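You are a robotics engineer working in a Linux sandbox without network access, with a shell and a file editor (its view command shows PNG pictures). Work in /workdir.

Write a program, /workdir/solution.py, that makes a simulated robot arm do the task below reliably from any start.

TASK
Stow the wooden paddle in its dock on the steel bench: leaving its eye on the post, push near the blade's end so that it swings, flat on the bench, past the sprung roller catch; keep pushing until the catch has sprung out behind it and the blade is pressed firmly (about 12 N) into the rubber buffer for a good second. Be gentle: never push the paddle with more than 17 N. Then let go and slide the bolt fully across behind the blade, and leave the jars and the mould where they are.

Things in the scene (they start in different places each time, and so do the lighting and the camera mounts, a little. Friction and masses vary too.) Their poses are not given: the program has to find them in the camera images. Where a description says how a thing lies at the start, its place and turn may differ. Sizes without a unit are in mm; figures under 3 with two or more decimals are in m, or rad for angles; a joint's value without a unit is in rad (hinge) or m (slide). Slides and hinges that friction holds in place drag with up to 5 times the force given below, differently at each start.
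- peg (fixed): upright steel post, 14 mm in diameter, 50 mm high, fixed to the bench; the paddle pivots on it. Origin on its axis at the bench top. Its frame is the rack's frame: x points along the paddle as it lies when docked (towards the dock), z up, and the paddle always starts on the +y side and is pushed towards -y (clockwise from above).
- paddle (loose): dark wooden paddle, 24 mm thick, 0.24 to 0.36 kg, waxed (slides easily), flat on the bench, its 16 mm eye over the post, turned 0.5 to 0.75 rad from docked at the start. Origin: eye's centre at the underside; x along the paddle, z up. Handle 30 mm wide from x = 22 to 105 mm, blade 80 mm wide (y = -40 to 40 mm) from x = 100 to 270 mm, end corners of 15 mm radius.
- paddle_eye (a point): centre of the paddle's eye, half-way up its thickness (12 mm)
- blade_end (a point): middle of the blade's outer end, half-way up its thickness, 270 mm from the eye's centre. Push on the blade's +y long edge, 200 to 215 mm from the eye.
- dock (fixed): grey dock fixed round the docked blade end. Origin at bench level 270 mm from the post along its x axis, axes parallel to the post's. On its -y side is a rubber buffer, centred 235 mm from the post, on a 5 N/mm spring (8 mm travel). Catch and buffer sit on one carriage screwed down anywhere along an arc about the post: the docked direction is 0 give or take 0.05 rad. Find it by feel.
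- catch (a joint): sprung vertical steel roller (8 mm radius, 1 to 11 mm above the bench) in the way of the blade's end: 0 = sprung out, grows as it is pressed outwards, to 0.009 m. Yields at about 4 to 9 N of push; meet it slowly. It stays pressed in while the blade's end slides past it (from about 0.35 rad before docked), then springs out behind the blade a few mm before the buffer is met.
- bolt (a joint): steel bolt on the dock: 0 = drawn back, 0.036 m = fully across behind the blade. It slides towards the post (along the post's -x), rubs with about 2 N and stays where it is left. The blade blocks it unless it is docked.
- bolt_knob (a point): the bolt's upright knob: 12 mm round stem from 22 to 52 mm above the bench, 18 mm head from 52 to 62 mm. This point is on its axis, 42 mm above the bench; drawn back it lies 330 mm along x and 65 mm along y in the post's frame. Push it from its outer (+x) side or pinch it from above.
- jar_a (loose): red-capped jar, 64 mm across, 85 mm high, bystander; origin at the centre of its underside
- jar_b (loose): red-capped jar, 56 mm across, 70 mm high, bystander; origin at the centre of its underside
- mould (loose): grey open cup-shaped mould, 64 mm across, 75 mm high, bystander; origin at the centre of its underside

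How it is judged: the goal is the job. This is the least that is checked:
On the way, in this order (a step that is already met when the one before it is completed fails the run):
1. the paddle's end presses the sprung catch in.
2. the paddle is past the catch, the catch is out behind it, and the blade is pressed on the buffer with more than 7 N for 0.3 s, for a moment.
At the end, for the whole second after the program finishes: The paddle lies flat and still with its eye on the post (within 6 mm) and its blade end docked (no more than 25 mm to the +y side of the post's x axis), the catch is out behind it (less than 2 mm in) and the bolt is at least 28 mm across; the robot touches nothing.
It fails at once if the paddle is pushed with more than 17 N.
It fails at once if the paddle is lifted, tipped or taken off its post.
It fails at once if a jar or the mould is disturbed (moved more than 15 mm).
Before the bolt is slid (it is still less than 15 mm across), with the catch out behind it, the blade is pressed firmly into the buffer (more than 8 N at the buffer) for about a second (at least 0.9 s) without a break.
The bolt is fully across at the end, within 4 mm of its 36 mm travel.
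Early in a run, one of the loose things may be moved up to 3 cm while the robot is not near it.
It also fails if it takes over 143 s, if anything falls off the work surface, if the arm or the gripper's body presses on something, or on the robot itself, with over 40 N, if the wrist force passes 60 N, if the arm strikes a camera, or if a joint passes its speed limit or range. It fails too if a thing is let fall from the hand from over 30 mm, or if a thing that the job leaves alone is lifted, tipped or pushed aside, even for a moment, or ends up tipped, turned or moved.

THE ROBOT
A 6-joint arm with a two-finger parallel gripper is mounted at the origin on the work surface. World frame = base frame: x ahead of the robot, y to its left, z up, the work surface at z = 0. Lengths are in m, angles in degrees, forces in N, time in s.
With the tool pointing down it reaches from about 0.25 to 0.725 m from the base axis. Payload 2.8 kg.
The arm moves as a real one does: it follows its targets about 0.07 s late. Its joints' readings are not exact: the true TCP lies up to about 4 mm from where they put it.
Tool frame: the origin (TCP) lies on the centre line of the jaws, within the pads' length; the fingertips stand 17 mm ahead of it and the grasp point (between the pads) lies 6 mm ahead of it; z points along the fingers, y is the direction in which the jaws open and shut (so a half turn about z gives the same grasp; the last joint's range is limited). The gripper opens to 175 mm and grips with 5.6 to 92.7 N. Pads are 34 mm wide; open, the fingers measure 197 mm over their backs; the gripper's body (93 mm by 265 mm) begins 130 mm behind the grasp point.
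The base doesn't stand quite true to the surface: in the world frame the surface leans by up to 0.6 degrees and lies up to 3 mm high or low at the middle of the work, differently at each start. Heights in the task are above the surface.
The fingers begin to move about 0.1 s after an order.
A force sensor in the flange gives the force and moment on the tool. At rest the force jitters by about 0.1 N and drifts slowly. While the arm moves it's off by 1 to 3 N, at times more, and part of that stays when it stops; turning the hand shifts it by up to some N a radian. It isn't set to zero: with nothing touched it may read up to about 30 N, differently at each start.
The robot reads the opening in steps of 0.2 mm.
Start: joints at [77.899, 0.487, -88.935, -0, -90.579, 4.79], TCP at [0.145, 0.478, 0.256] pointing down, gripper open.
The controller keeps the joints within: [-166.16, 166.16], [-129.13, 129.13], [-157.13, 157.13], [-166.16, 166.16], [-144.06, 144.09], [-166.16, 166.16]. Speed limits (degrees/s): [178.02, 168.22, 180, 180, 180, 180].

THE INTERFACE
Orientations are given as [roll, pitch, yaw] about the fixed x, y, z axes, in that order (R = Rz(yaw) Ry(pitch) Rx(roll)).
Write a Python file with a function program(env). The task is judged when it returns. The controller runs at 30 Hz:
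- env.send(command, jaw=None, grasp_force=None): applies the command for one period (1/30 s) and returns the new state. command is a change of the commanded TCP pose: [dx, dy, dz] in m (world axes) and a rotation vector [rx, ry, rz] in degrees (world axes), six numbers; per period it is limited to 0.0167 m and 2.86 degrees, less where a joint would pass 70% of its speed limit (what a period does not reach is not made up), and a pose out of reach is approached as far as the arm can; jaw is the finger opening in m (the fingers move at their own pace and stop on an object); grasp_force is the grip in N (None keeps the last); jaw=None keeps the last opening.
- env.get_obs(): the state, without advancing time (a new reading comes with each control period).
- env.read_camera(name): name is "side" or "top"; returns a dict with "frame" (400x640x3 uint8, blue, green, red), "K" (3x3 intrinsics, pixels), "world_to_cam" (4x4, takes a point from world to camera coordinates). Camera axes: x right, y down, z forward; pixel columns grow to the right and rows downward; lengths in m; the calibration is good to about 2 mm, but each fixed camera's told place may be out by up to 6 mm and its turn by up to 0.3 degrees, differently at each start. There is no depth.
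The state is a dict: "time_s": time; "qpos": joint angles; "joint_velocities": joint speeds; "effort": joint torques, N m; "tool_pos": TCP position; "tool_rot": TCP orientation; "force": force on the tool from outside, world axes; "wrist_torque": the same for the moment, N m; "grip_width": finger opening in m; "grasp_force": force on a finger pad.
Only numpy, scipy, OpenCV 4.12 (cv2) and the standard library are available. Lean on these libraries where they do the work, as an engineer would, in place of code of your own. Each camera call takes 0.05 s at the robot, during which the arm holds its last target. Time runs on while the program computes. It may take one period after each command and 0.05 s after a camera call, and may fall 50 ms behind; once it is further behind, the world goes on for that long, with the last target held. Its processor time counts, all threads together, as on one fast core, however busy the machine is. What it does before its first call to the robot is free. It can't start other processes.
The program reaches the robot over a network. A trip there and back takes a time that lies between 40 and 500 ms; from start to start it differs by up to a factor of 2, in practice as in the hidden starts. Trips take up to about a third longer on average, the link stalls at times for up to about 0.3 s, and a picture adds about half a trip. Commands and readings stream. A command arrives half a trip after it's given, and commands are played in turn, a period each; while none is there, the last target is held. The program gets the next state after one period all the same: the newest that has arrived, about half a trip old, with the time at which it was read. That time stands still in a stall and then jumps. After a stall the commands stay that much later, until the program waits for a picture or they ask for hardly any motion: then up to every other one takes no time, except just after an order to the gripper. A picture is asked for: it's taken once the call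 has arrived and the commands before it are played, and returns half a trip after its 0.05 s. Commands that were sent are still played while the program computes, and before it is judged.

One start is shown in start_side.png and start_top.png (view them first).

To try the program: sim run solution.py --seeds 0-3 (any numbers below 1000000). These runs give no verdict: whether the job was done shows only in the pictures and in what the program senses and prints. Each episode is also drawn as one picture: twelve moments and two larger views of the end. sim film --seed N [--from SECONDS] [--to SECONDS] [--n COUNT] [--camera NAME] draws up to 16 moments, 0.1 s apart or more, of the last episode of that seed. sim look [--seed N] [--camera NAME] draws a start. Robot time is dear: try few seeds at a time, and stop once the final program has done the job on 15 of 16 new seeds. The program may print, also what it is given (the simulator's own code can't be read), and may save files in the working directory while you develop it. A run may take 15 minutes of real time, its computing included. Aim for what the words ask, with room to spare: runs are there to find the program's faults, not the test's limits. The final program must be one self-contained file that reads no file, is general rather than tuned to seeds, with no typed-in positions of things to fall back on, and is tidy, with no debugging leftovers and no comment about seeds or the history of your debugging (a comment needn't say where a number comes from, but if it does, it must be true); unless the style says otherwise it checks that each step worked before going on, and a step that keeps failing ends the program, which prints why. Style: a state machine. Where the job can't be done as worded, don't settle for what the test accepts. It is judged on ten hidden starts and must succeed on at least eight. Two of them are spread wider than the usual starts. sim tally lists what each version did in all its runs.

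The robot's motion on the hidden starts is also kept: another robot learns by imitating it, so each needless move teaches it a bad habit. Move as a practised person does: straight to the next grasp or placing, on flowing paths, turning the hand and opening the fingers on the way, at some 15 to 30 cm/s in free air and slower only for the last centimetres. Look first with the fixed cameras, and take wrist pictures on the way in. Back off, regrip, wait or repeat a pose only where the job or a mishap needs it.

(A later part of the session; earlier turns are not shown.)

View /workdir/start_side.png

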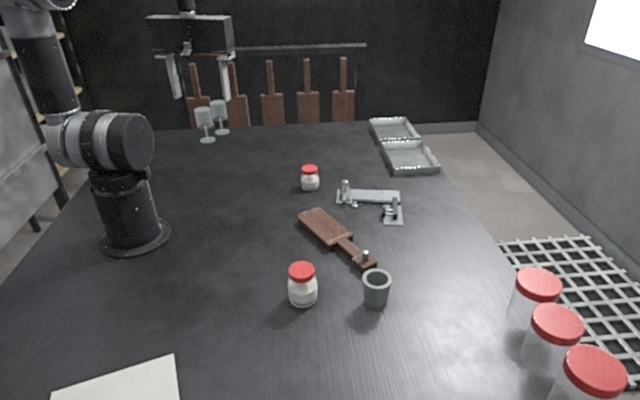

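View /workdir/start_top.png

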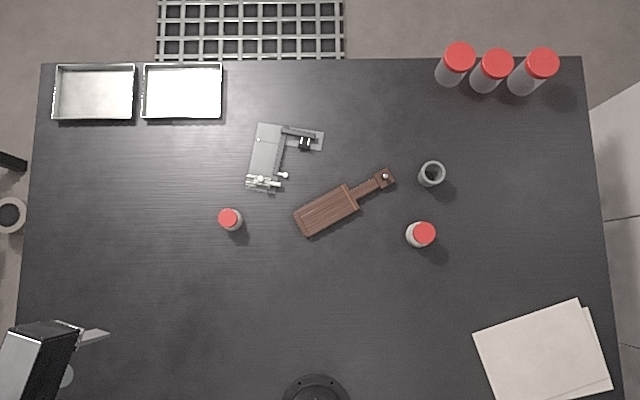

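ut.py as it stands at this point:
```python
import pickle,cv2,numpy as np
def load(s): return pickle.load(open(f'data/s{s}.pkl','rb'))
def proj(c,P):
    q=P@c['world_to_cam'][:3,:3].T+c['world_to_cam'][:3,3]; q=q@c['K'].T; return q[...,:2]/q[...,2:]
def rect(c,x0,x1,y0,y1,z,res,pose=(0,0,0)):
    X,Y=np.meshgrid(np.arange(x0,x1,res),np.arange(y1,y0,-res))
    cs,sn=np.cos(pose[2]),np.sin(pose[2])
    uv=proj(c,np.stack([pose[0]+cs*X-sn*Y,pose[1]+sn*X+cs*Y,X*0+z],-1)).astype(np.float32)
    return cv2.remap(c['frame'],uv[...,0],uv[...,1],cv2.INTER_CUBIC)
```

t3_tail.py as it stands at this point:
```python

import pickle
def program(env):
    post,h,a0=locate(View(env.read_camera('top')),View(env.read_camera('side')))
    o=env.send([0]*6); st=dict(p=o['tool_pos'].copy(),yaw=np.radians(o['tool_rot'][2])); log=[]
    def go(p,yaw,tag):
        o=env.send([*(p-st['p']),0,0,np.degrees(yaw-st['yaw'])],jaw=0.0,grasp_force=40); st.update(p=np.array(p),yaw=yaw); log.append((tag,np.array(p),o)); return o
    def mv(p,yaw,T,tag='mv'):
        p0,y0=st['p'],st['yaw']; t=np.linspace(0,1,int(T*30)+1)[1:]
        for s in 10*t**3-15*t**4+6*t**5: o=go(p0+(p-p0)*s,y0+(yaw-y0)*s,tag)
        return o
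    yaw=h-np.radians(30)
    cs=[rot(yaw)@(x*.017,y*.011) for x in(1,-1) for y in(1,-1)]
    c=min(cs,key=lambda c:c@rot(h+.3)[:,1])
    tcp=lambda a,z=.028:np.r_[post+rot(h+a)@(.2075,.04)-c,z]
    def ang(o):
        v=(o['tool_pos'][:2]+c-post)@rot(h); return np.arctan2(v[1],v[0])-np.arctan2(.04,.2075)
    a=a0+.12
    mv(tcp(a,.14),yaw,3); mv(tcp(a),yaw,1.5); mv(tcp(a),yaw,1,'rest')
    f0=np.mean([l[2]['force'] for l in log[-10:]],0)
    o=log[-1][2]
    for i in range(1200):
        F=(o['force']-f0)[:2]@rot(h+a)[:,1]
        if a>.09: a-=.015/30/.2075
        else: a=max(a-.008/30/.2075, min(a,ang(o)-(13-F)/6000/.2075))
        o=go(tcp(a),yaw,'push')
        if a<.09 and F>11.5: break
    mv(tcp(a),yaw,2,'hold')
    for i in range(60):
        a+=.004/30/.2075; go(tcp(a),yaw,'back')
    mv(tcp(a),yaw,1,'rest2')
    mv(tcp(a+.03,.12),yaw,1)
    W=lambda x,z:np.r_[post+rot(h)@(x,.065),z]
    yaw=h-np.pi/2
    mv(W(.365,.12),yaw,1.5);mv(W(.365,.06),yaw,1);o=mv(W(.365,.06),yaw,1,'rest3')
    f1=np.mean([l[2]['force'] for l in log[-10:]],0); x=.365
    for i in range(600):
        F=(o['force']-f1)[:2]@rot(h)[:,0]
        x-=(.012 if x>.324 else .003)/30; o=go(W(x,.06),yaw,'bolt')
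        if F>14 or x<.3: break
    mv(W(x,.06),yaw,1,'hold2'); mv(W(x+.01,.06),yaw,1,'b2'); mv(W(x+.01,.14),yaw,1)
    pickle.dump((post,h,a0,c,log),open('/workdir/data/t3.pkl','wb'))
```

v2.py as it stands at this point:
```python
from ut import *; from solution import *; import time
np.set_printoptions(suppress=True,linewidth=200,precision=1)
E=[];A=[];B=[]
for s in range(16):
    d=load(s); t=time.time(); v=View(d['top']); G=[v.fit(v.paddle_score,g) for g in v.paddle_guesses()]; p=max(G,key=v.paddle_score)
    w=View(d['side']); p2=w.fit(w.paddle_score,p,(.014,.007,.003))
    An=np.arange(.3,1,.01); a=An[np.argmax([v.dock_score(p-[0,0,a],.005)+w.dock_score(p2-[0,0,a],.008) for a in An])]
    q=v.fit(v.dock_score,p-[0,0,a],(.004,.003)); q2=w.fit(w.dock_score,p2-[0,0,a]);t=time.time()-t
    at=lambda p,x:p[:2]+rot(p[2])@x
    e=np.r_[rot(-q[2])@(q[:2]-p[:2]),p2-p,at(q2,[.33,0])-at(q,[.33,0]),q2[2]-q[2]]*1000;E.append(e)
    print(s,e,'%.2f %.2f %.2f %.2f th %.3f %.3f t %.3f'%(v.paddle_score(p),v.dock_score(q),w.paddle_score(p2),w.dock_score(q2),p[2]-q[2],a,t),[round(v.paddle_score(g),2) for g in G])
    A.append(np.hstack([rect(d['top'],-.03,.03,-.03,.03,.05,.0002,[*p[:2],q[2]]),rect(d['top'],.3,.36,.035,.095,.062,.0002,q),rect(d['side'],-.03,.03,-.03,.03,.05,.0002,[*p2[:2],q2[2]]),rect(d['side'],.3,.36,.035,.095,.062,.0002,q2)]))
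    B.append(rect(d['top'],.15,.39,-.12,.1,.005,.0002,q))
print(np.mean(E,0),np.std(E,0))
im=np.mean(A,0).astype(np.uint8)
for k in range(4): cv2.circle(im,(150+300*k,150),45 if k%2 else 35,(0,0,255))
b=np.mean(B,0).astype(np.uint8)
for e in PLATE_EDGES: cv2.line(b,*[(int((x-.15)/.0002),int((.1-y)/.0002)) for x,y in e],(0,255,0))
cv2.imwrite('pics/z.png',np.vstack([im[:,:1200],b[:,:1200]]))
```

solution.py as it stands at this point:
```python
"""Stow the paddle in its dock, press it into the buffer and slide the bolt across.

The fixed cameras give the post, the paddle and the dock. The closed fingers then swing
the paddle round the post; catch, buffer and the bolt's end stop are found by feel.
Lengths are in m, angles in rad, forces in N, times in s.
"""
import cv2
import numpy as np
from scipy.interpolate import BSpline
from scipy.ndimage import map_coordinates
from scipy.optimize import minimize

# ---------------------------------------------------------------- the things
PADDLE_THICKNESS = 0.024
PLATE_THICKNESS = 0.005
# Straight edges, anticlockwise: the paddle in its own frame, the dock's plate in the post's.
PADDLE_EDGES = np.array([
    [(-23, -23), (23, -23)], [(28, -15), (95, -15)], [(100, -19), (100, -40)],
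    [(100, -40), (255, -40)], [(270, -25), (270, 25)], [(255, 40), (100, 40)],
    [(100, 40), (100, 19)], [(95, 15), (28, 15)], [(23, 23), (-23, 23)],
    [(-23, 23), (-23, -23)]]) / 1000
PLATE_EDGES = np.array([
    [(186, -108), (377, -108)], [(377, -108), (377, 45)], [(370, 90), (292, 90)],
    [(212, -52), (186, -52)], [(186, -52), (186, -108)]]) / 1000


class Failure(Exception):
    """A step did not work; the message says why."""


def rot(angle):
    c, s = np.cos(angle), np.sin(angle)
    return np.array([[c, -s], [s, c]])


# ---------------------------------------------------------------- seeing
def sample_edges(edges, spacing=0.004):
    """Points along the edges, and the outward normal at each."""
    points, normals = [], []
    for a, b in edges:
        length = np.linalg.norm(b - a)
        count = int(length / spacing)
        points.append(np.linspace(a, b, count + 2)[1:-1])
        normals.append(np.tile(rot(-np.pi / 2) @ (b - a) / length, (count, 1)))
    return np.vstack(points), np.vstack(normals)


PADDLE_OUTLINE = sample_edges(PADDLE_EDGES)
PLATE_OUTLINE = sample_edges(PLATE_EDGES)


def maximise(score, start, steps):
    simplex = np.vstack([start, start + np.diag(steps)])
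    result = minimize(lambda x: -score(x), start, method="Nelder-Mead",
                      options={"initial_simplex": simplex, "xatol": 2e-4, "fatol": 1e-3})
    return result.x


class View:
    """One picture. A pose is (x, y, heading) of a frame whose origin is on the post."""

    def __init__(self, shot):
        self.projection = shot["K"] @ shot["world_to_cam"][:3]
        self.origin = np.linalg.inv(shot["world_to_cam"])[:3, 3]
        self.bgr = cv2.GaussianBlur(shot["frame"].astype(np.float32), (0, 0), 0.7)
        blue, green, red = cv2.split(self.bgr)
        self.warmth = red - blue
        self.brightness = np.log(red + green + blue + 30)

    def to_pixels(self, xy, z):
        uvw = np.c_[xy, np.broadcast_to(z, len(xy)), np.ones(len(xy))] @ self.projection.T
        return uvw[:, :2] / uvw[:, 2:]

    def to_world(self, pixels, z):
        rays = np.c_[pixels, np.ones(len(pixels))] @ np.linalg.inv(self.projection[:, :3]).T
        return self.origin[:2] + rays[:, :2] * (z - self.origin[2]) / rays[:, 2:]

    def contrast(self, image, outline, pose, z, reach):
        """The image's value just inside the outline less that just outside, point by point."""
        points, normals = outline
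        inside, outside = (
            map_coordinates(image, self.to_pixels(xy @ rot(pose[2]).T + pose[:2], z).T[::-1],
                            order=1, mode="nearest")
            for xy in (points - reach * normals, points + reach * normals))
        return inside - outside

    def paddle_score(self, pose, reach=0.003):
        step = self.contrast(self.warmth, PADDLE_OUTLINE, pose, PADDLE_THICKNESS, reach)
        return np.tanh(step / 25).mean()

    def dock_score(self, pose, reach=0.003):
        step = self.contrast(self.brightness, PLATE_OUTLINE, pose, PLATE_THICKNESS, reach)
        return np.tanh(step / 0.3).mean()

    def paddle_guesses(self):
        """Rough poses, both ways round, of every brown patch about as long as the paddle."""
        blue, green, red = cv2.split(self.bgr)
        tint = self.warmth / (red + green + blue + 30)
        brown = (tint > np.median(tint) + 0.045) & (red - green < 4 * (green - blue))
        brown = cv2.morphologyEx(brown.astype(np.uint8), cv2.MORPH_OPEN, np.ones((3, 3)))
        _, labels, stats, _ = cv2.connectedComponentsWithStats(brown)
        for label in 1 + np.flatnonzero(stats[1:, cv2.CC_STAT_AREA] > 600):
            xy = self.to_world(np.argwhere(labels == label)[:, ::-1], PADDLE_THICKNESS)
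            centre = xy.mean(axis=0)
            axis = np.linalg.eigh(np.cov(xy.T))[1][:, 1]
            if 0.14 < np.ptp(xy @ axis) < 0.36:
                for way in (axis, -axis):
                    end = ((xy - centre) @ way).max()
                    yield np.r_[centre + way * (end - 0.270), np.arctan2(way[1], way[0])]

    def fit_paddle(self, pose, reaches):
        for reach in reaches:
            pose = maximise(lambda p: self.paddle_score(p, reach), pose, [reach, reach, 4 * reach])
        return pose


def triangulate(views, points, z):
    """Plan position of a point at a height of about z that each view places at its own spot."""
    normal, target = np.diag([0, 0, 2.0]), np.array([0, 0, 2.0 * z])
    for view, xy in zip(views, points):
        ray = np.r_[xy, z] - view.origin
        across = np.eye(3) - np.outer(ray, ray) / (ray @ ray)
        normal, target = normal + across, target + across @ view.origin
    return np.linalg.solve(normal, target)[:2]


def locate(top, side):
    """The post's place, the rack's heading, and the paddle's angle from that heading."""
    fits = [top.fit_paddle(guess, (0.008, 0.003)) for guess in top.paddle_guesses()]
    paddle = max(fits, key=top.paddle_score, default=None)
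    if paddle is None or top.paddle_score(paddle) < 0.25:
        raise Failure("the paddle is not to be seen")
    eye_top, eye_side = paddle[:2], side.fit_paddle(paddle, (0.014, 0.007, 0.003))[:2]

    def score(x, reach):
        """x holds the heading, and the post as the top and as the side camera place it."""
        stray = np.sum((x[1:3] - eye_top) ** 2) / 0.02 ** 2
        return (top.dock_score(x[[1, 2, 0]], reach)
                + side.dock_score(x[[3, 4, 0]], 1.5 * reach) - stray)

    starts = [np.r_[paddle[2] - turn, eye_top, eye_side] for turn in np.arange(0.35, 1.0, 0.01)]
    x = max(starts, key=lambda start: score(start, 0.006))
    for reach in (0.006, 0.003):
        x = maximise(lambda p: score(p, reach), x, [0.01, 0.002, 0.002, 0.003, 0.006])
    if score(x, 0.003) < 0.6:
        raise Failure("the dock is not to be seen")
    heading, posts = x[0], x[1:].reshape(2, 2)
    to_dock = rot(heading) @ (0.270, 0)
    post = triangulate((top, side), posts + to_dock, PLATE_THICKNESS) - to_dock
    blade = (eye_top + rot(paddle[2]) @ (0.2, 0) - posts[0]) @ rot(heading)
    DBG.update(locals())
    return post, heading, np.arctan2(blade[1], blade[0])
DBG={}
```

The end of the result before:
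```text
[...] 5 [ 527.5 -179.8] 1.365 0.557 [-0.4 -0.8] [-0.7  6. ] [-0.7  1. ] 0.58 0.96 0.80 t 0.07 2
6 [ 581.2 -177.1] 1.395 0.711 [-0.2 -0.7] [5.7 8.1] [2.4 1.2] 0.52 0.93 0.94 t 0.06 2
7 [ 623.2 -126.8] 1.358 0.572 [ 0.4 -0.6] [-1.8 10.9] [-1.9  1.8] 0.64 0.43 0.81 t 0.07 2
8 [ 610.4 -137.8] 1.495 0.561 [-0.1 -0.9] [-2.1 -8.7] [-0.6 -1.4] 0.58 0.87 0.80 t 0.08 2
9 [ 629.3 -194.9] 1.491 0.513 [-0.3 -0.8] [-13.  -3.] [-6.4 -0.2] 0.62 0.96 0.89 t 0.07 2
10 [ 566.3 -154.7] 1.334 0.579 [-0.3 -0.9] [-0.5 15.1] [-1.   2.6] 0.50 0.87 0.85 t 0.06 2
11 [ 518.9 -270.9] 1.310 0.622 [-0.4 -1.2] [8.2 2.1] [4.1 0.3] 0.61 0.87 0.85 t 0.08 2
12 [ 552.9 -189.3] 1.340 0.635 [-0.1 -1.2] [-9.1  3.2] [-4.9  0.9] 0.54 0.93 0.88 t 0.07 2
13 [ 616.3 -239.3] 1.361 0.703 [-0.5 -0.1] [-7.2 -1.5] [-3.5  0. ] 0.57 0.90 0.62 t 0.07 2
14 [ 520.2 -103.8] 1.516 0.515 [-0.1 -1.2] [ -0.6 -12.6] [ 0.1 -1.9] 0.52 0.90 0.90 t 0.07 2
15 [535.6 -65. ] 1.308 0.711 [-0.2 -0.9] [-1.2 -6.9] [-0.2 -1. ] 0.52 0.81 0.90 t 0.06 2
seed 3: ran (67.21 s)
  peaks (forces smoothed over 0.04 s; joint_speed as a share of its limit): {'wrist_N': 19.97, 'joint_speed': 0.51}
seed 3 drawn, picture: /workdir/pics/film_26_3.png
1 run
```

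```bash
cd /workdir; cat >> ut.py <<'E'
def plot(series,w=900,h=330,title='',xl=None,yl=None):
    im=np.full((h,w,3),255,np.uint8)
    X=np.concatenate([s[0] for s in series]);Y=np.concatenate([s[1] for s in series])
    x0,x1=xl or (X.min(),X.max());y0,y1=yl or (Y.min(),Y.max())
    fx=lambda x:40+(x-x0)/(x1-x0)*(w-50); fy=lambda y:h-20-(y-y0)/(y1-y0)*(h-30)
    def ticks(a,b,n):
        st=min([k*10.**e for e in range(-3,4) for k in(1,2,5) if k*10.**e>(b-a)/n]); return np.arange(np.ceil(a/st)*st,b,st)
    for x in ticks(x0,x1,20): cv2.line(im,(int(fx(x)),0),(int(fx(x)),h-20),(225,)*3); cv2.putText(im,'%g'%round(x,3),(int(fx(x))-10,h-5),0,.38,(0,0,0))
    for y in ticks(y0,y1,14): cv2.line(im,(40,int(fy(y))),(w,int(fy(y))),(225,)*3); cv2.putText(im,'%g'%round(y,3),(2,int(fy(y))+4),0,.38,(0,0,0))
    C=[(200,0,0),(0,150,0),(0,0,220),(0,0,0),(200,0,200),(0,160,200),(150,150,0),(120,120,120)]
    for i,(x,y) in enumerate(series): cv2.polylines(im,[np.c_[fx(np.array(x)),fy(np.array(y))].astype(np.int32)],False,C[i%8],1,cv2.LINE_AA)
    cv2.putText(im,title,(50,20),0,.5,(0,0,0)); return im
E
python3 - <<'E'
from ut import *; from solution import rot
post,h,a0,c,log=pickle.load(open('data/t3.pkl','rb'))
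tag=np.array([l[0] for l in log]);C=np.array([l[1] for l in log]);P=np.array([l[2]['tool_pos'] for l in log]);F=np.array([l[2]['force'] for l in log]);T=np.array([l[2]['time_s'] for l in log])
def S(P):
    v=(P[:,:2]+c-post)@rot(h); return np.arctan2(v[:,1],v[:,0])-np.arctan2(.04,.2075)
a=S(P);ac=S(C);f=F-F[tag=='rest'][-10:].mean(0)
fn=-f[:,0]*np.sin(h+a)+f[:,1]*np.cos(h+a);ft=f[:,0]*np.cos(h+a)+f[:,1]*np.sin(h+a)
m=np.isin(tag,['push','hold','back','rest2']);s=a*207.5; m2=m&(s<25)
g=F-F[tag=='rest3'][-10:].mean(0);g[:,:2]=g[:,:2]@rot(h);mb=np.isin(tag,['bolt','hold2','b2']);x=((P[:,:2]-post)@rot(h))[:,0]*1000;xc=((C[:,:2]-post)@rot(h))[:,0]*1000
ims=[plot([(s[m],k[m]) for k in(fn,ft,f[:,2])],title='vs s'),plot([(s[m2],k[m2]) for k in(fn,ft,f[:,2])],title='vs s'),
plot([(T[m2],k[m2]) for k in(fn,ft,f[:,2],s,ac*207.5)],title='vs t'),plot([(T[m],k[m]*1000) for k in (P[:,2]-.028,np.linalg.norm(P[:,:2]+c-post,axis=1)-np.hypot(.2075,.04))],title='z,r'),
plot([(x[mb],g[mb,k]) for k in range(3)],title='bolt'),plot([(T[mb],g[mb,k]) for k in range(3)]+[(T[mb],x[mb]-310),(T[mb],xc[mb]-310)],title='bolt')]
cv2.imwrite('pics/z.png',np.vstack([np.hstack(ims[i:i+2]) for i in(0,2,4)]))
E
```

View /workdir/pics/z.png

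View /workdir/pics/film_26_3.png

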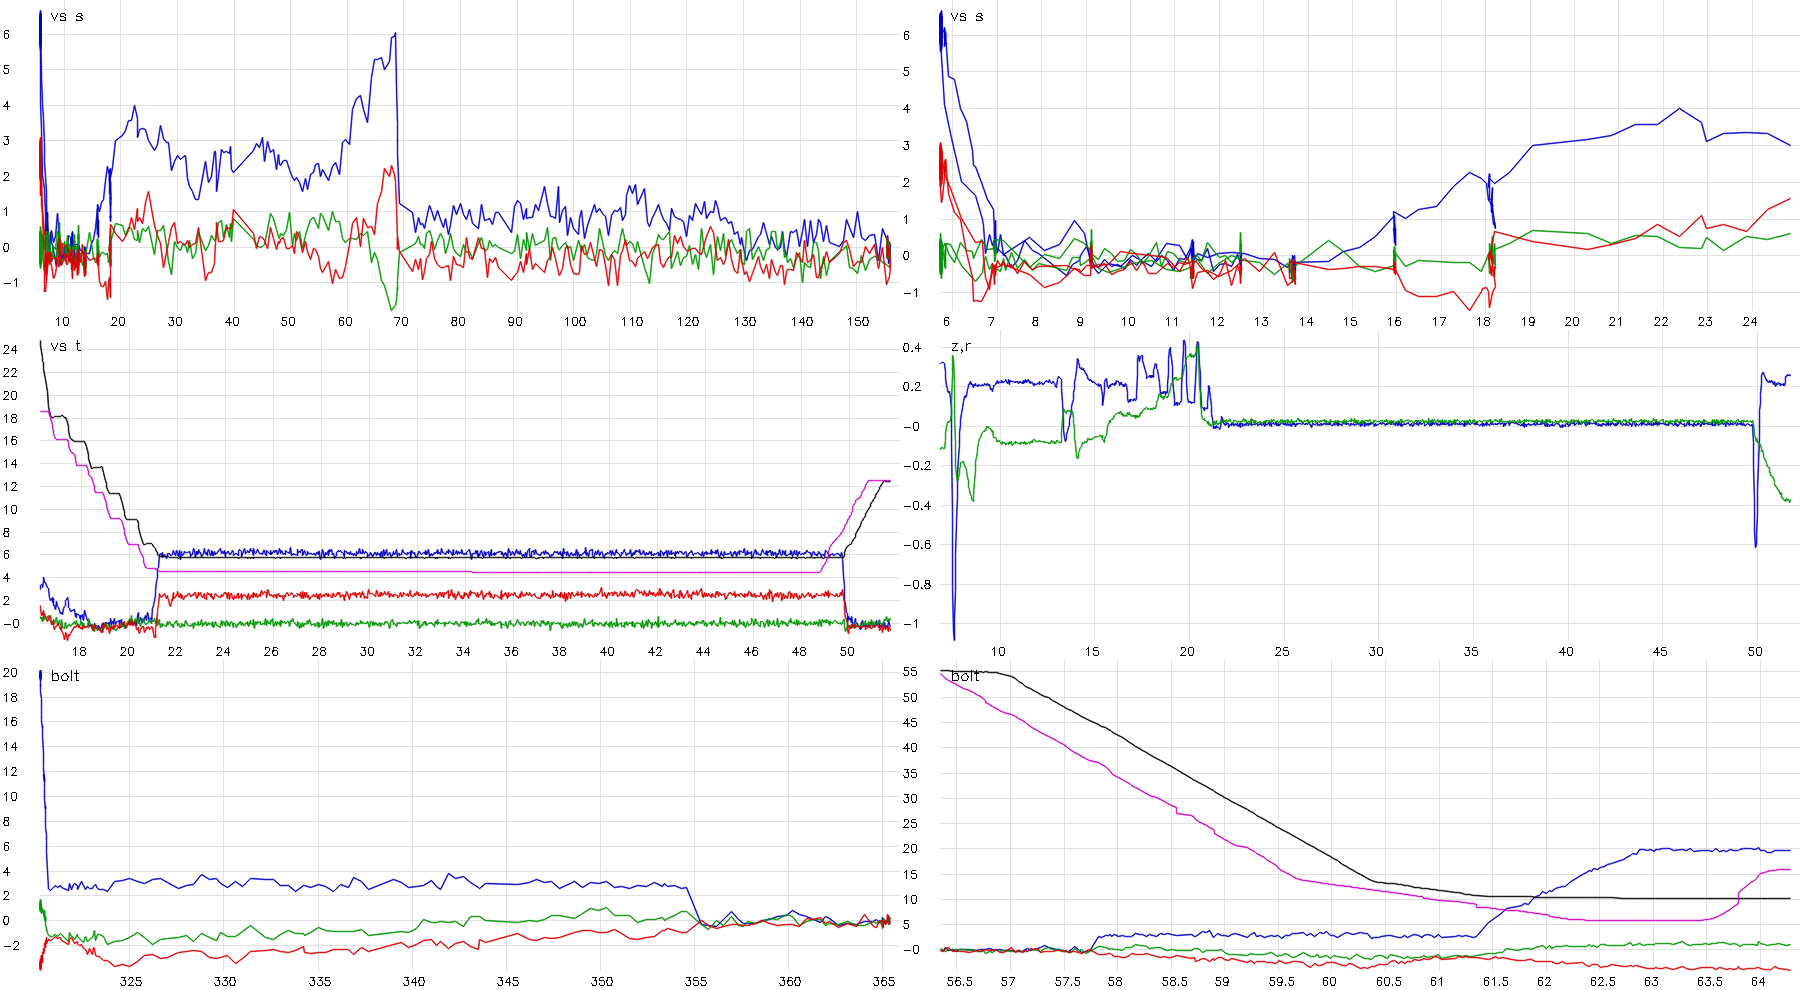

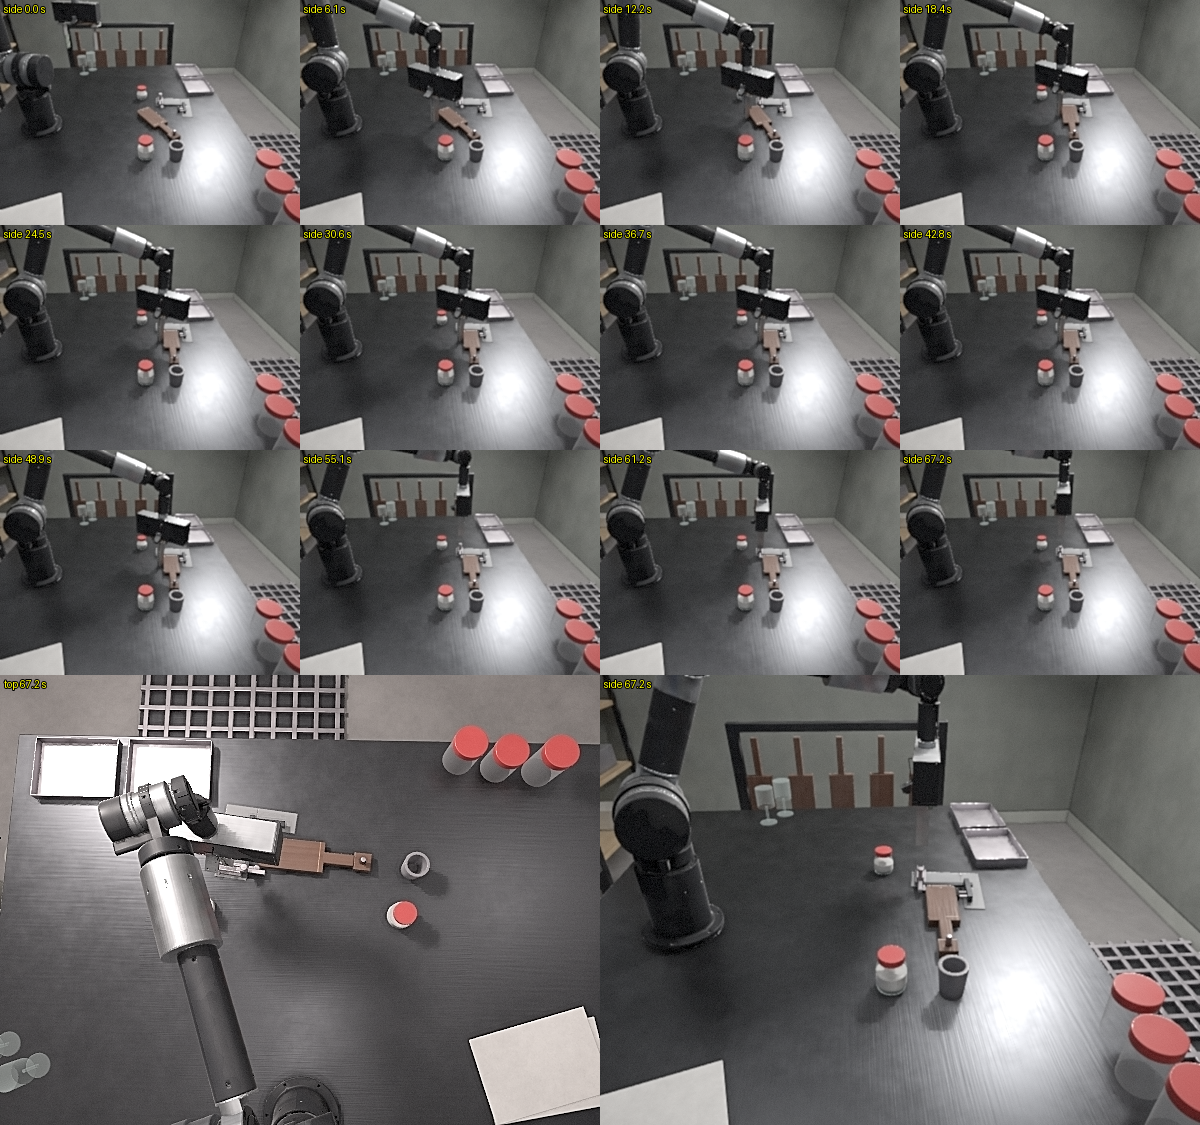

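```bash
cd /workdir; python3 - <<'E'
s=open('solution.py').read()
s=s.replace("    DBG.update(locals())\n","").replace("DBG={}\n","")
s=s.replace("np.arange(0.35, 1.0, 0.01)","np.arange(-0.1, 1.0, 0.01)")
s=s.replace('''(186, -52), (186, -108)]]) / 1000

''','''(186, -52), (186, -108)]]) / 1000
PUSH_RADIUS = 0.2075            # where the blade's edge is pushed, from the eye
BLADE_HALF_WIDTH = 0.040
CATCH_TO_BUFFER = 0.062         # the finger's travel from meeting the one to meeting the other
CARRIAGE_PLAY = 0.05 * PUSH_RADIUS
KNOB = np.array([0.330, 0.065])
KNOB_RADIUS = 0.009
BOLT_TRAVEL = 0.036

# ---------------------------------------------------------------- the robot
DT = 1 / 30
FINGERS = np.array([0.017, 0.012])      # half sizes of the closed fingers along tool x and y
TIP = 0.017                     # fingertips below the TCP
AIM_ERROR = 0.010               # how far cameras and arm together may be out
ARM_STIFFNESS = 5500            # N/m; both on the stiff side, so a press falls short, not beyond
BUFFER_STIFFNESS = 5500
SETTLE_TIME = 1.1               # from a command until the readings show its whole effect

# ---------------------------------------------------------------- the plan
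TRAVEL_SPEED, SWING_SPEED, CATCH_SPEED, SLIDE_SPEED = 0.27, 0.06, 0.022, 0.04
ACCELERATION = 0.6
PUSH_Z = TIP + 0.012            # TCP heights: on the blade, on the knob, and over everything
KNOB_Z = TIP + 0.042
CLEAR_Z = TIP + 0.100
PRESS_FORCE = 13.8              # at the finger; the buffer's longer lever makes it about 12 N
FIRM_FORCE = 12.0
HOLD_TIME = 1.3
PADDLE_FORCE_GUARD = 15.8
ATTEMPTS = 3

''')
s+='''

# ---------------------------------------------------------------- moving
class Arm:
    """Keeps the commanded pose; the tool points down throughout, with its fingers shut."""

    def __init__(self, env):
        self.env = env
        self.state = env.get_obs()
        self.position = np.array(self.state["tool_pos"])
        self.yaw = np.radians(self.state["tool_rot"][2])

    def nearest_yaw(self, yaw):
        return self.yaw + (yaw - self.yaw + np.pi / 2) % np.pi - np.pi / 2

    def command(self, position, yaw):
        change = [*(position - self.position), 0, 0, np.degrees(yaw - self.yaw)]
        self.state = self.env.send(change, jaw=0.0, grasp_force=40)
        self.position, self.yaw = position, yaw

    def glide(self, corners, yaw=None, end_speed=0.0, start_speed=0.0):
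        """Follow a smooth curve that rounds the corners, turning the hand on the way."""
        corners = np.vstack([self.position, *corners])
        degree = min(2, len(corners) - 1)
        knots = np.pad(np.linspace(0, 1, len(corners) - degree + 1), degree, mode="edge")
        path = BSpline(knots, corners, degree)(np.linspace(0, 1, 300))
        steps = np.diff(path, axis=0)
        lengths = np.linalg.norm(steps, axis=1) + 1e-9
        distance = np.r_[0, np.cumsum(lengths)]
        bend = np.linalg.norm(np.diff(steps / lengths[:, None], axis=0), axis=1) / lengths[1:]
        cap = np.minimum(TRAVEL_SPEED ** 2, ACCELERATION / (bend + 1e-9))
        cap = np.r_[start_speed ** 2, cap, end_speed ** 2]
        apart = np.abs(distance[:, None] - distance)
        speed = np.sqrt((cap + 2 * ACCELERATION * apart).min(axis=1))
        time = np.r_[0, np.cumsum(2 * lengths / (speed[1:] + speed[:-1]))]
        first_yaw, turn = self.yaw, 0.0 if yaw is None else yaw - self.yaw
        for share in np.linspace(0, 1, int(np.ceil(time[-1] / DT)) + 1)[1:]:
            position = np.array([np.interp(share * time[-1], time, axis) for axis in path.T])
            turned = min(share / 0.9, 1)
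            self.command(position, first_yaw + turn * turned ** 2 * (3 - 2 * turned))


class Stroke:
    """A push along a fixed track, with a record of the resistance felt along it.

    Readings come late, so they are always taken together with the place at which they
    were read, and the command is kept within a safe lead of that place.
    """

    def __init__(self, arm):
        self.arm = arm
        self.travel = self.speed = self.zero = 0.0
        self.times, self.places, self.forces = [], [], []

    def point(self, travel):
        """TCP position for this travel along the track."""
        raise NotImplementedError

    def measure(self, position):
        """Travel of this TCP position, and the direction of the push there."""
        raise NotImplementedError

    def step(self, speed):
        self.speed = min(speed, self.speed + 0.3 * ACCELERATION * DT)
        self.travel += self.speed * DT
        self.arm.command(self.point(self.travel), self.arm.yaw)
        state = self.arm.state
        if not self.times or state["time_s"] > self.times[-1]:
            place, direction = self.measure(state["tool_pos"])
            if np.linalg.norm(state["tool_pos"] - self.point(place)) < 0.005:
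                self.times.append(state["time_s"])
                self.places.append(place)
                self.forces.append(-state["force"][:2] @ direction)
            elif self.times or self.travel > self.end:
                raise Failure("the hand is off its track")

    def step_towards(self, goal, speed):
        self.step(np.clip((goal - self.travel) / 0.25, 0, speed))

    def shift(self, distance, duration):
        """A short smooth move, forwards or back."""
        phase = np.linspace(0, np.pi, round(duration / DT) + 1)
        for piece in np.diff(-np.cos(phase)) * distance / 2:
            self.speed = piece / DT
            self.step(self.speed)
        self.speed = 0.0

    def force(self, count=3):
        return np.mean(self.forces[-count:]) - self.zero

    def median_between(self, low, high):
        """Median raw reading over a stretch of the track; None if too little of it was read."""
        places = np.array(self.places)
        readings = np.array(self.forces)[(places > low) & (places < high)]
        return np.median(readings) if len(readings) >= 4 else None

    def onset(self, earliest, rise):
        """Where the resistance stepped up by this much, if the newest readings show that."""
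        if len(self.forces) < 7 or self.places[-3] < earliest:
            return None
        if min(self.forces[-3:]) - np.median(self.forces[-12:-3]) > rise:
            return self.places[-3]
        return None
'''
open('solution.py','w').write(s)
E
cat >> solution.py <<'E'


class Swing(Stroke):
    """One upright corner of the fingers circles the post. Travel 0 is nominally docked."""

    end = CARRIAGE_PLAY + 2 * AIM_ERROR

    def __init__(self, arm, post, heading):
        super().__init__(arm)
        self.post, self.heading = post, heading
        self.yaw = arm.nearest_yaw(heading - np.radians(30))
        self.corner = rot(heading - np.radians(30)) @ (FINGERS * (1, -1))

    def point(self, travel):
        contact = rot(self.heading - travel / PUSH_RADIUS) @ (PUSH_RADIUS, BLADE_HALF_WIDTH)
        return np.r_[self.post + contact - self.corner, PUSH_Z]

    def measure(self, position):
        x, y = (position[:2] + self.corner - self.post) @ rot(self.heading)
        angle = np.arctan2(y, x) - np.arctan2(BLADE_HALF_WIDTH, PUSH_RADIUS)
        return -angle * PUSH_RADIUS, rot(self.heading + angle) @ (0, -1)


class Slide(Stroke):
    """The back of a finger moves along the bolt. Travel 0 nominally touches the knob."""

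    end = BOLT_TRAVEL + 2 * AIM_ERROR

    def __init__(self, arm, post, heading):
        super().__init__(arm)
        self.yaw = arm.nearest_yaw(heading - np.pi / 2)
        self.direction = rot(heading) @ (-1, 0)
        self.touch = post + rot(heading) @ (KNOB + (KNOB_RADIUS + FINGERS[1], 0))

    def point(self, travel):
        return np.r_[self.touch + travel * self.direction, KNOB_Z]

    def measure(self, position):
        return (position[:2] - self.touch) @ self.direction, self.direction


def at_height(point, z):
    return np.r_[point[:2], z]


# ---------------------------------------------------------------- the job
class Job:
    """The state machine: each state does its step, checks it and returns the next state."""

    def __init__(self, env):
        self.env = env
        self.arm = Arm(env)
        self.home = self.arm.position
        self.stroke = None
        self.pressed = False
        self.post = self.heading = self.paddle_angle = self.catch = None

    def run(self):
        state, failures = self.look, 0
        while state:
            try:
                state = state()
            except Failure as failure:
                failures += 1
                print(f"{state.__name__} failed: {failure}")
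                self.back_away()
                if failures == ATTEMPTS:
                    print("Giving up: the job is not done.")
                    return
                state = self.reach_knob if self.pressed else self.clear_view
        print("The paddle is stowed and bolted.")

    def back_away(self):
        """Unload the fingers and lift them clear."""
        if self.stroke is not None:
            stroke, self.stroke = self.stroke, None
            behind = stroke.point(stroke.travel - 0.016)
            self.arm.glide([behind, at_height(behind, CLEAR_Z)])

    def clear_view(self):
        if np.linalg.norm(self.arm.position - self.home) > 0.01:
            self.arm.glide([at_height(self.arm.position, self.home[2]), self.home])
        return self.look

    def look(self):
        top, side = (View(self.env.read_camera(name)) for name in ("top", "side"))
        self.post, self.heading, self.paddle_angle = locate(top, side)
        return self.reach_blade

    def reach_blade(self):
        """Come down well behind the blade, in case it has been nudged, and run into the swing."""
        swing = self.stroke = Swing(self.arm, self.post, self.heading)
        swing.travel, swing.speed = -self.paddle_angle * PUSH_RADIUS - 0.025, SWING_SPEED
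        landing = swing.point(swing.travel - 0.025)
        back = (self.arm.position - landing)[:2]
        overhead = at_height(landing[:2] + 0.04 * back / np.linalg.norm(back), CLEAR_Z + 0.02)
        self.arm.glide([overhead, landing, swing.point(swing.travel)], swing.yaw, SWING_SPEED)
        return self.meet_catch

    def meet_catch(self):
        """Swing the blade up to the catch and, slowly, press it in."""
        swing = self.stroke
        doubt = CARRIAGE_PLAY + AIM_ERROR
        earliest = -CATCH_TO_BUFFER - doubt
        self.catch = None
        while self.catch is None and swing.travel < -doubt - 0.004:
            braking = np.sqrt(CATCH_SPEED ** 2 + 0.3 * max(earliest - swing.travel, 0))
            swing.step(min(SWING_SPEED, braking))
            self.catch = swing.onset(earliest, 2.0)
        if self.catch is None:
            raise Failure("the catch was not felt")
        swing.zero = np.median(swing.forces[:-3])
        return self.pass_catch

    def pass_catch(self):
        """Push on until the catch has sprung out and left the finger unloaded; zero there."""
        swing = self.stroke
        buffer = self.catch + CATCH_TO_BUFFER
        while swing.places[-1] < buffer - 0.002:
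            if swing.force() > FIRM_FORCE:
                raise Failure("the blade is stuck short of the buffer")
            goal = max(buffer + 0.002, self.press_goal())
            approach = np.clip((buffer - swing.travel) / 0.5, 0.006, SLIDE_SPEED)
            swing.step_towards(goal, CATCH_SPEED if swing.travel < self.catch + 0.01 else approach)
        dragging = swing.median_between(self.catch + 0.004, buffer - 0.012)
        free = swing.median_between(buffer - 0.0065, buffer)
        if free is None or dragging - free < 0.3:
            raise Failure("the catch was not felt to spring out")
        swing.zero = free
        return self.press_buffer

    def press_goal(self):
        """The command that gives the pressing force if the buffer starts where last read."""
        swing = self.stroke
        return (np.mean(swing.places[-3:]) + PRESS_FORCE / ARM_STIFFNESS
                + (PRESS_FORCE - swing.force()) / BUFFER_STIFFNESS)

    def press_buffer(self):
        swing = self.stroke
        while swing.force() < 0.6 * PRESS_FORCE:
            if swing.places[-1] > self.catch + CATCH_TO_BUFFER + 0.010:
                raise Failure("the buffer was not felt")
            swing.step_towards(self.press_goal(), 0.006)
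        return self.hold_press

    def hold_press(self):
        """Trim the force whenever the readings have caught up, until it has been held."""
        swing = self.stroke
        start = firm_since = swing.times[-1]
        moved = start
        while swing.times[-1] - firm_since < HOLD_TIME:
            now, error = swing.times[-1], PRESS_FORCE - swing.force(8)
            if now - start > 10:
                raise Failure("the press could not be held")
            if swing.force() < FIRM_FORCE:
                firm_since = now
            too_hard = swing.force() > PADDLE_FORCE_GUARD
            if now - moved > SETTLE_TIME and (abs(error) > 0.7 or too_hard):
                swing.shift(error * (1 / ARM_STIFFNESS + 1 / BUFFER_STIFFNESS), 0.2)
                moved = swing.times[-1]
            elif moved == start:
                swing.step_towards(self.press_goal(), 0.006)
            else:
                swing.step(0)
        self.pressed = True
        return self.reach_knob

    def reach_knob(self):
        """Ease off the buffer, hop over the knob and come down on its outer side."""
        corners = []
        if self.stroke is not None:
            self.stroke.shift(-0.006, 0.45)
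            corners.append(self.stroke.point(self.stroke.travel - 0.008))
        slide = self.stroke = Slide(self.arm, self.post, self.heading)
        slide.travel, slide.speed = -AIM_ERROR - 0.002, SLIDE_SPEED
        landing = slide.point(slide.travel - 0.012)
        corners += [at_height(slide.point(0.115), CLEAR_Z), at_height(landing, CLEAR_Z), landing]
        self.arm.glide([*corners, slide.point(slide.travel)], slide.yaw, SLIDE_SPEED)
        return self.slide_bolt

    def slide_bolt(self):
        """Push the knob until the resistance climbs well above the bolt's drag."""
        slide = self.stroke
        touch = drag = None
        while drag is None or slide.force() < drag + 4:
            goal = BOLT_TRAVEL - 0.004 if touch is None else touch + BOLT_TRAVEL
            if drag is not None:
                goal = max(goal, slide.places[-1] + (drag + 14) / ARM_STIFFNESS)
            slide.step_towards(goal, SLIDE_SPEED)
            if touch is None:
                touch = slide.onset(-AIM_ERROR, 1.2)
                if touch is not None:
                    slide.zero = np.median(slide.forces[:-3])
            if slide.places and slide.places[-1] > 0.02:
                drag = slide.median_between(0.01, 0.02) - slide.zero
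        return self.withdraw

    def withdraw(self):
        self.back_away()


def program(env):
    Job(env).run()
E
cat > dbg_tail.py <<'E'

import pickle
class _Env:
    def __init__(s,env): s.e=env; s.log=[]; s.pics=[]; s.job=None
    def get_obs(s): return s.e.get_obs()
    def read_camera(s,n): r=s.e.read_camera(n); s.pics.append(r); return r
    def send(s,c,**k):
        import sys
        o=s.e.send(c,**k); f=sys._getframe(1)
        while f.f_back.f_code.co_name!='run': f=f.f_back
        s.log.append((f.f_code.co_name,np.array(c),o)); return o
def program(env):
    e=_Env(env); j=Job(e); p0=j.arm.position.copy()
    try: j.run()
    finally:
        for i in range(30): e.log.append(('end',np.zeros(6),env.send([0]*6)))
        end=[env.read_camera(n) for n in('top','side')]
        i=int(e.pics[0]['frame'].sum())%1000000; print('ID',i)
        pickle.dump(dict(post=j.post,h=j.heading,a=j.paddle_angle,catch=j.catch,p0=p0,log=e.log,pics=e.pics,end=end),open('/workdir/data/r_%d.pkl'%i,'wb'))
E
cat > go.sh <<'E'
cat solution.py dbg_tail.py > dbg.py; sim run dbg.py --seeds $1 > run.log; python3 - <<'P'
import re,os
t=open('run.log').read()
for s,i in re.findall(r'seed (\d+): .*?ID (\d+)',t,re.S): os.rename(f'data/r_{i}.pkl',f'data/r{s}.pkl')
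print(re.sub(r'\n\s+ID \d+|\n\s+printed:|\n  peaks \(.*?\)','',t))
P
E
cat > an.py <<'E'
from ut import *; import solution as S,sys; from solution import rot
class A: 
    yaw=1.; nearest_yaw=lambda s,y:y
def get(s):
    d=pickle.load(open(f'data/r{s}.pkl','rb')); L=d['log']
    d['tag']=np.array([l[0] for l in L]); d['C']=d['p0']+np.cumsum([l[1][:3] for l in L],0)
    d['P']=np.array([l[2]['tool_pos'] for l in L]);d['F']=np.array([l[2]['force'] for l in L]);d['T']=np.array([l[2]['time_s'] for l in L])
    for n,K in(('sw',S.Swing),('sl',S.Slide)):
        k=K(A(),d['post'],d['h']); m=[k.measure(p) for p in d['P']]; u=np.array([x[0] for x in m]); D=np.array([x[1] for x in m])
        on=np.array([np.linalg.norm(k.point(x)-p)<.004 for x,p in zip(u,d['P'])])
        f=np.c_[-(d['F'][:,:2]*D).sum(1),d['F'][:,0]*D[:,1]-d['F'][:,1]*D[:,0],d['F'][:,2]]
        if on.any(): f=f-np.median(f[on][:8],0)
        d[n]=(u*1000,np.array([k.measure(p)[0] for p in d['C']])*1000,f,on)
    return d
def seeds(a):
    r=[]
    for x in a.split(','):
        x=x.split('-'); r+=range(int(x[0]),int(x[-1])+1)
    return r
if __name__=='__main__':
  rows=[]
  for s in seeds(sys.argv[1]):
    d=get(s); u,uc,f,on=d['sw']; c=(d['catch'] or -.062)*1000; N=np.arange(len(u))/30
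    m=on&(u>c+48); v,vc,g,on2=d['sl']
    r=[plot([(u[on]-c,f[on,k]) for k in range(3)],620,280,f'{s} catch {c:.1f}')]
    r.append(plot([(N[m],f[m,k]) for k in range(3)]+[(N[m],u[m]-c-62),(N[m],np.clip(uc[m]-c-62,-6,9))],620,280,yl=(-6,17)) if m.any() else r[0]*0)
    r.append(plot([(v[on2],g[on2,k]) for k in range(3)],620,280) if on2.any() else r[0]*0)
    rows.append(np.hstack(r))
  cv2.imwrite('pics/z.png',np.vstack(rows))
E
bash go.sh 0-3; python3 an.py 0-3
```

View /workdir/pics/z.png

```text
seed 0: ran (30.57 s, 0.05 s of it while the program computed): {'wrist_N': 5.71, 'joint_speed': 0.21}
    pass_catch failed: the catch was not felt to spring out
    meet_catch failed: the catch was not felt
    meet_catch failed: the catch was not felt
    Giving up: the job is not done.
seed 1: ran (24.16 s, 0.06 s of it while the program computed): {'wrist_N': 16.54, 'joint_speed': 0.45}
    The paddle is stowed and bolted.
seed 2: ran (23.91 s): {'wrist_N': 16.01, 'joint_speed': 0.45}
    The paddle is stowed and bolted.
seed 3: ran (22.93 s, 0.06 s of it while the program computed): {'wrist_N': 15.24, 'joint_speed': 0.44}
    The paddle is stowed and bolted.
seed 0 drawn, picture: /workdir/pics/film_30_0.png
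seed 1 drawn, picture: /workdir/pics/film_30_1.png
seed 2 drawn, picture: /workdir/pics/film_30_2.png
seed 3 drawn, picture: /workdir/pics/film_30_3.png
4 run
```

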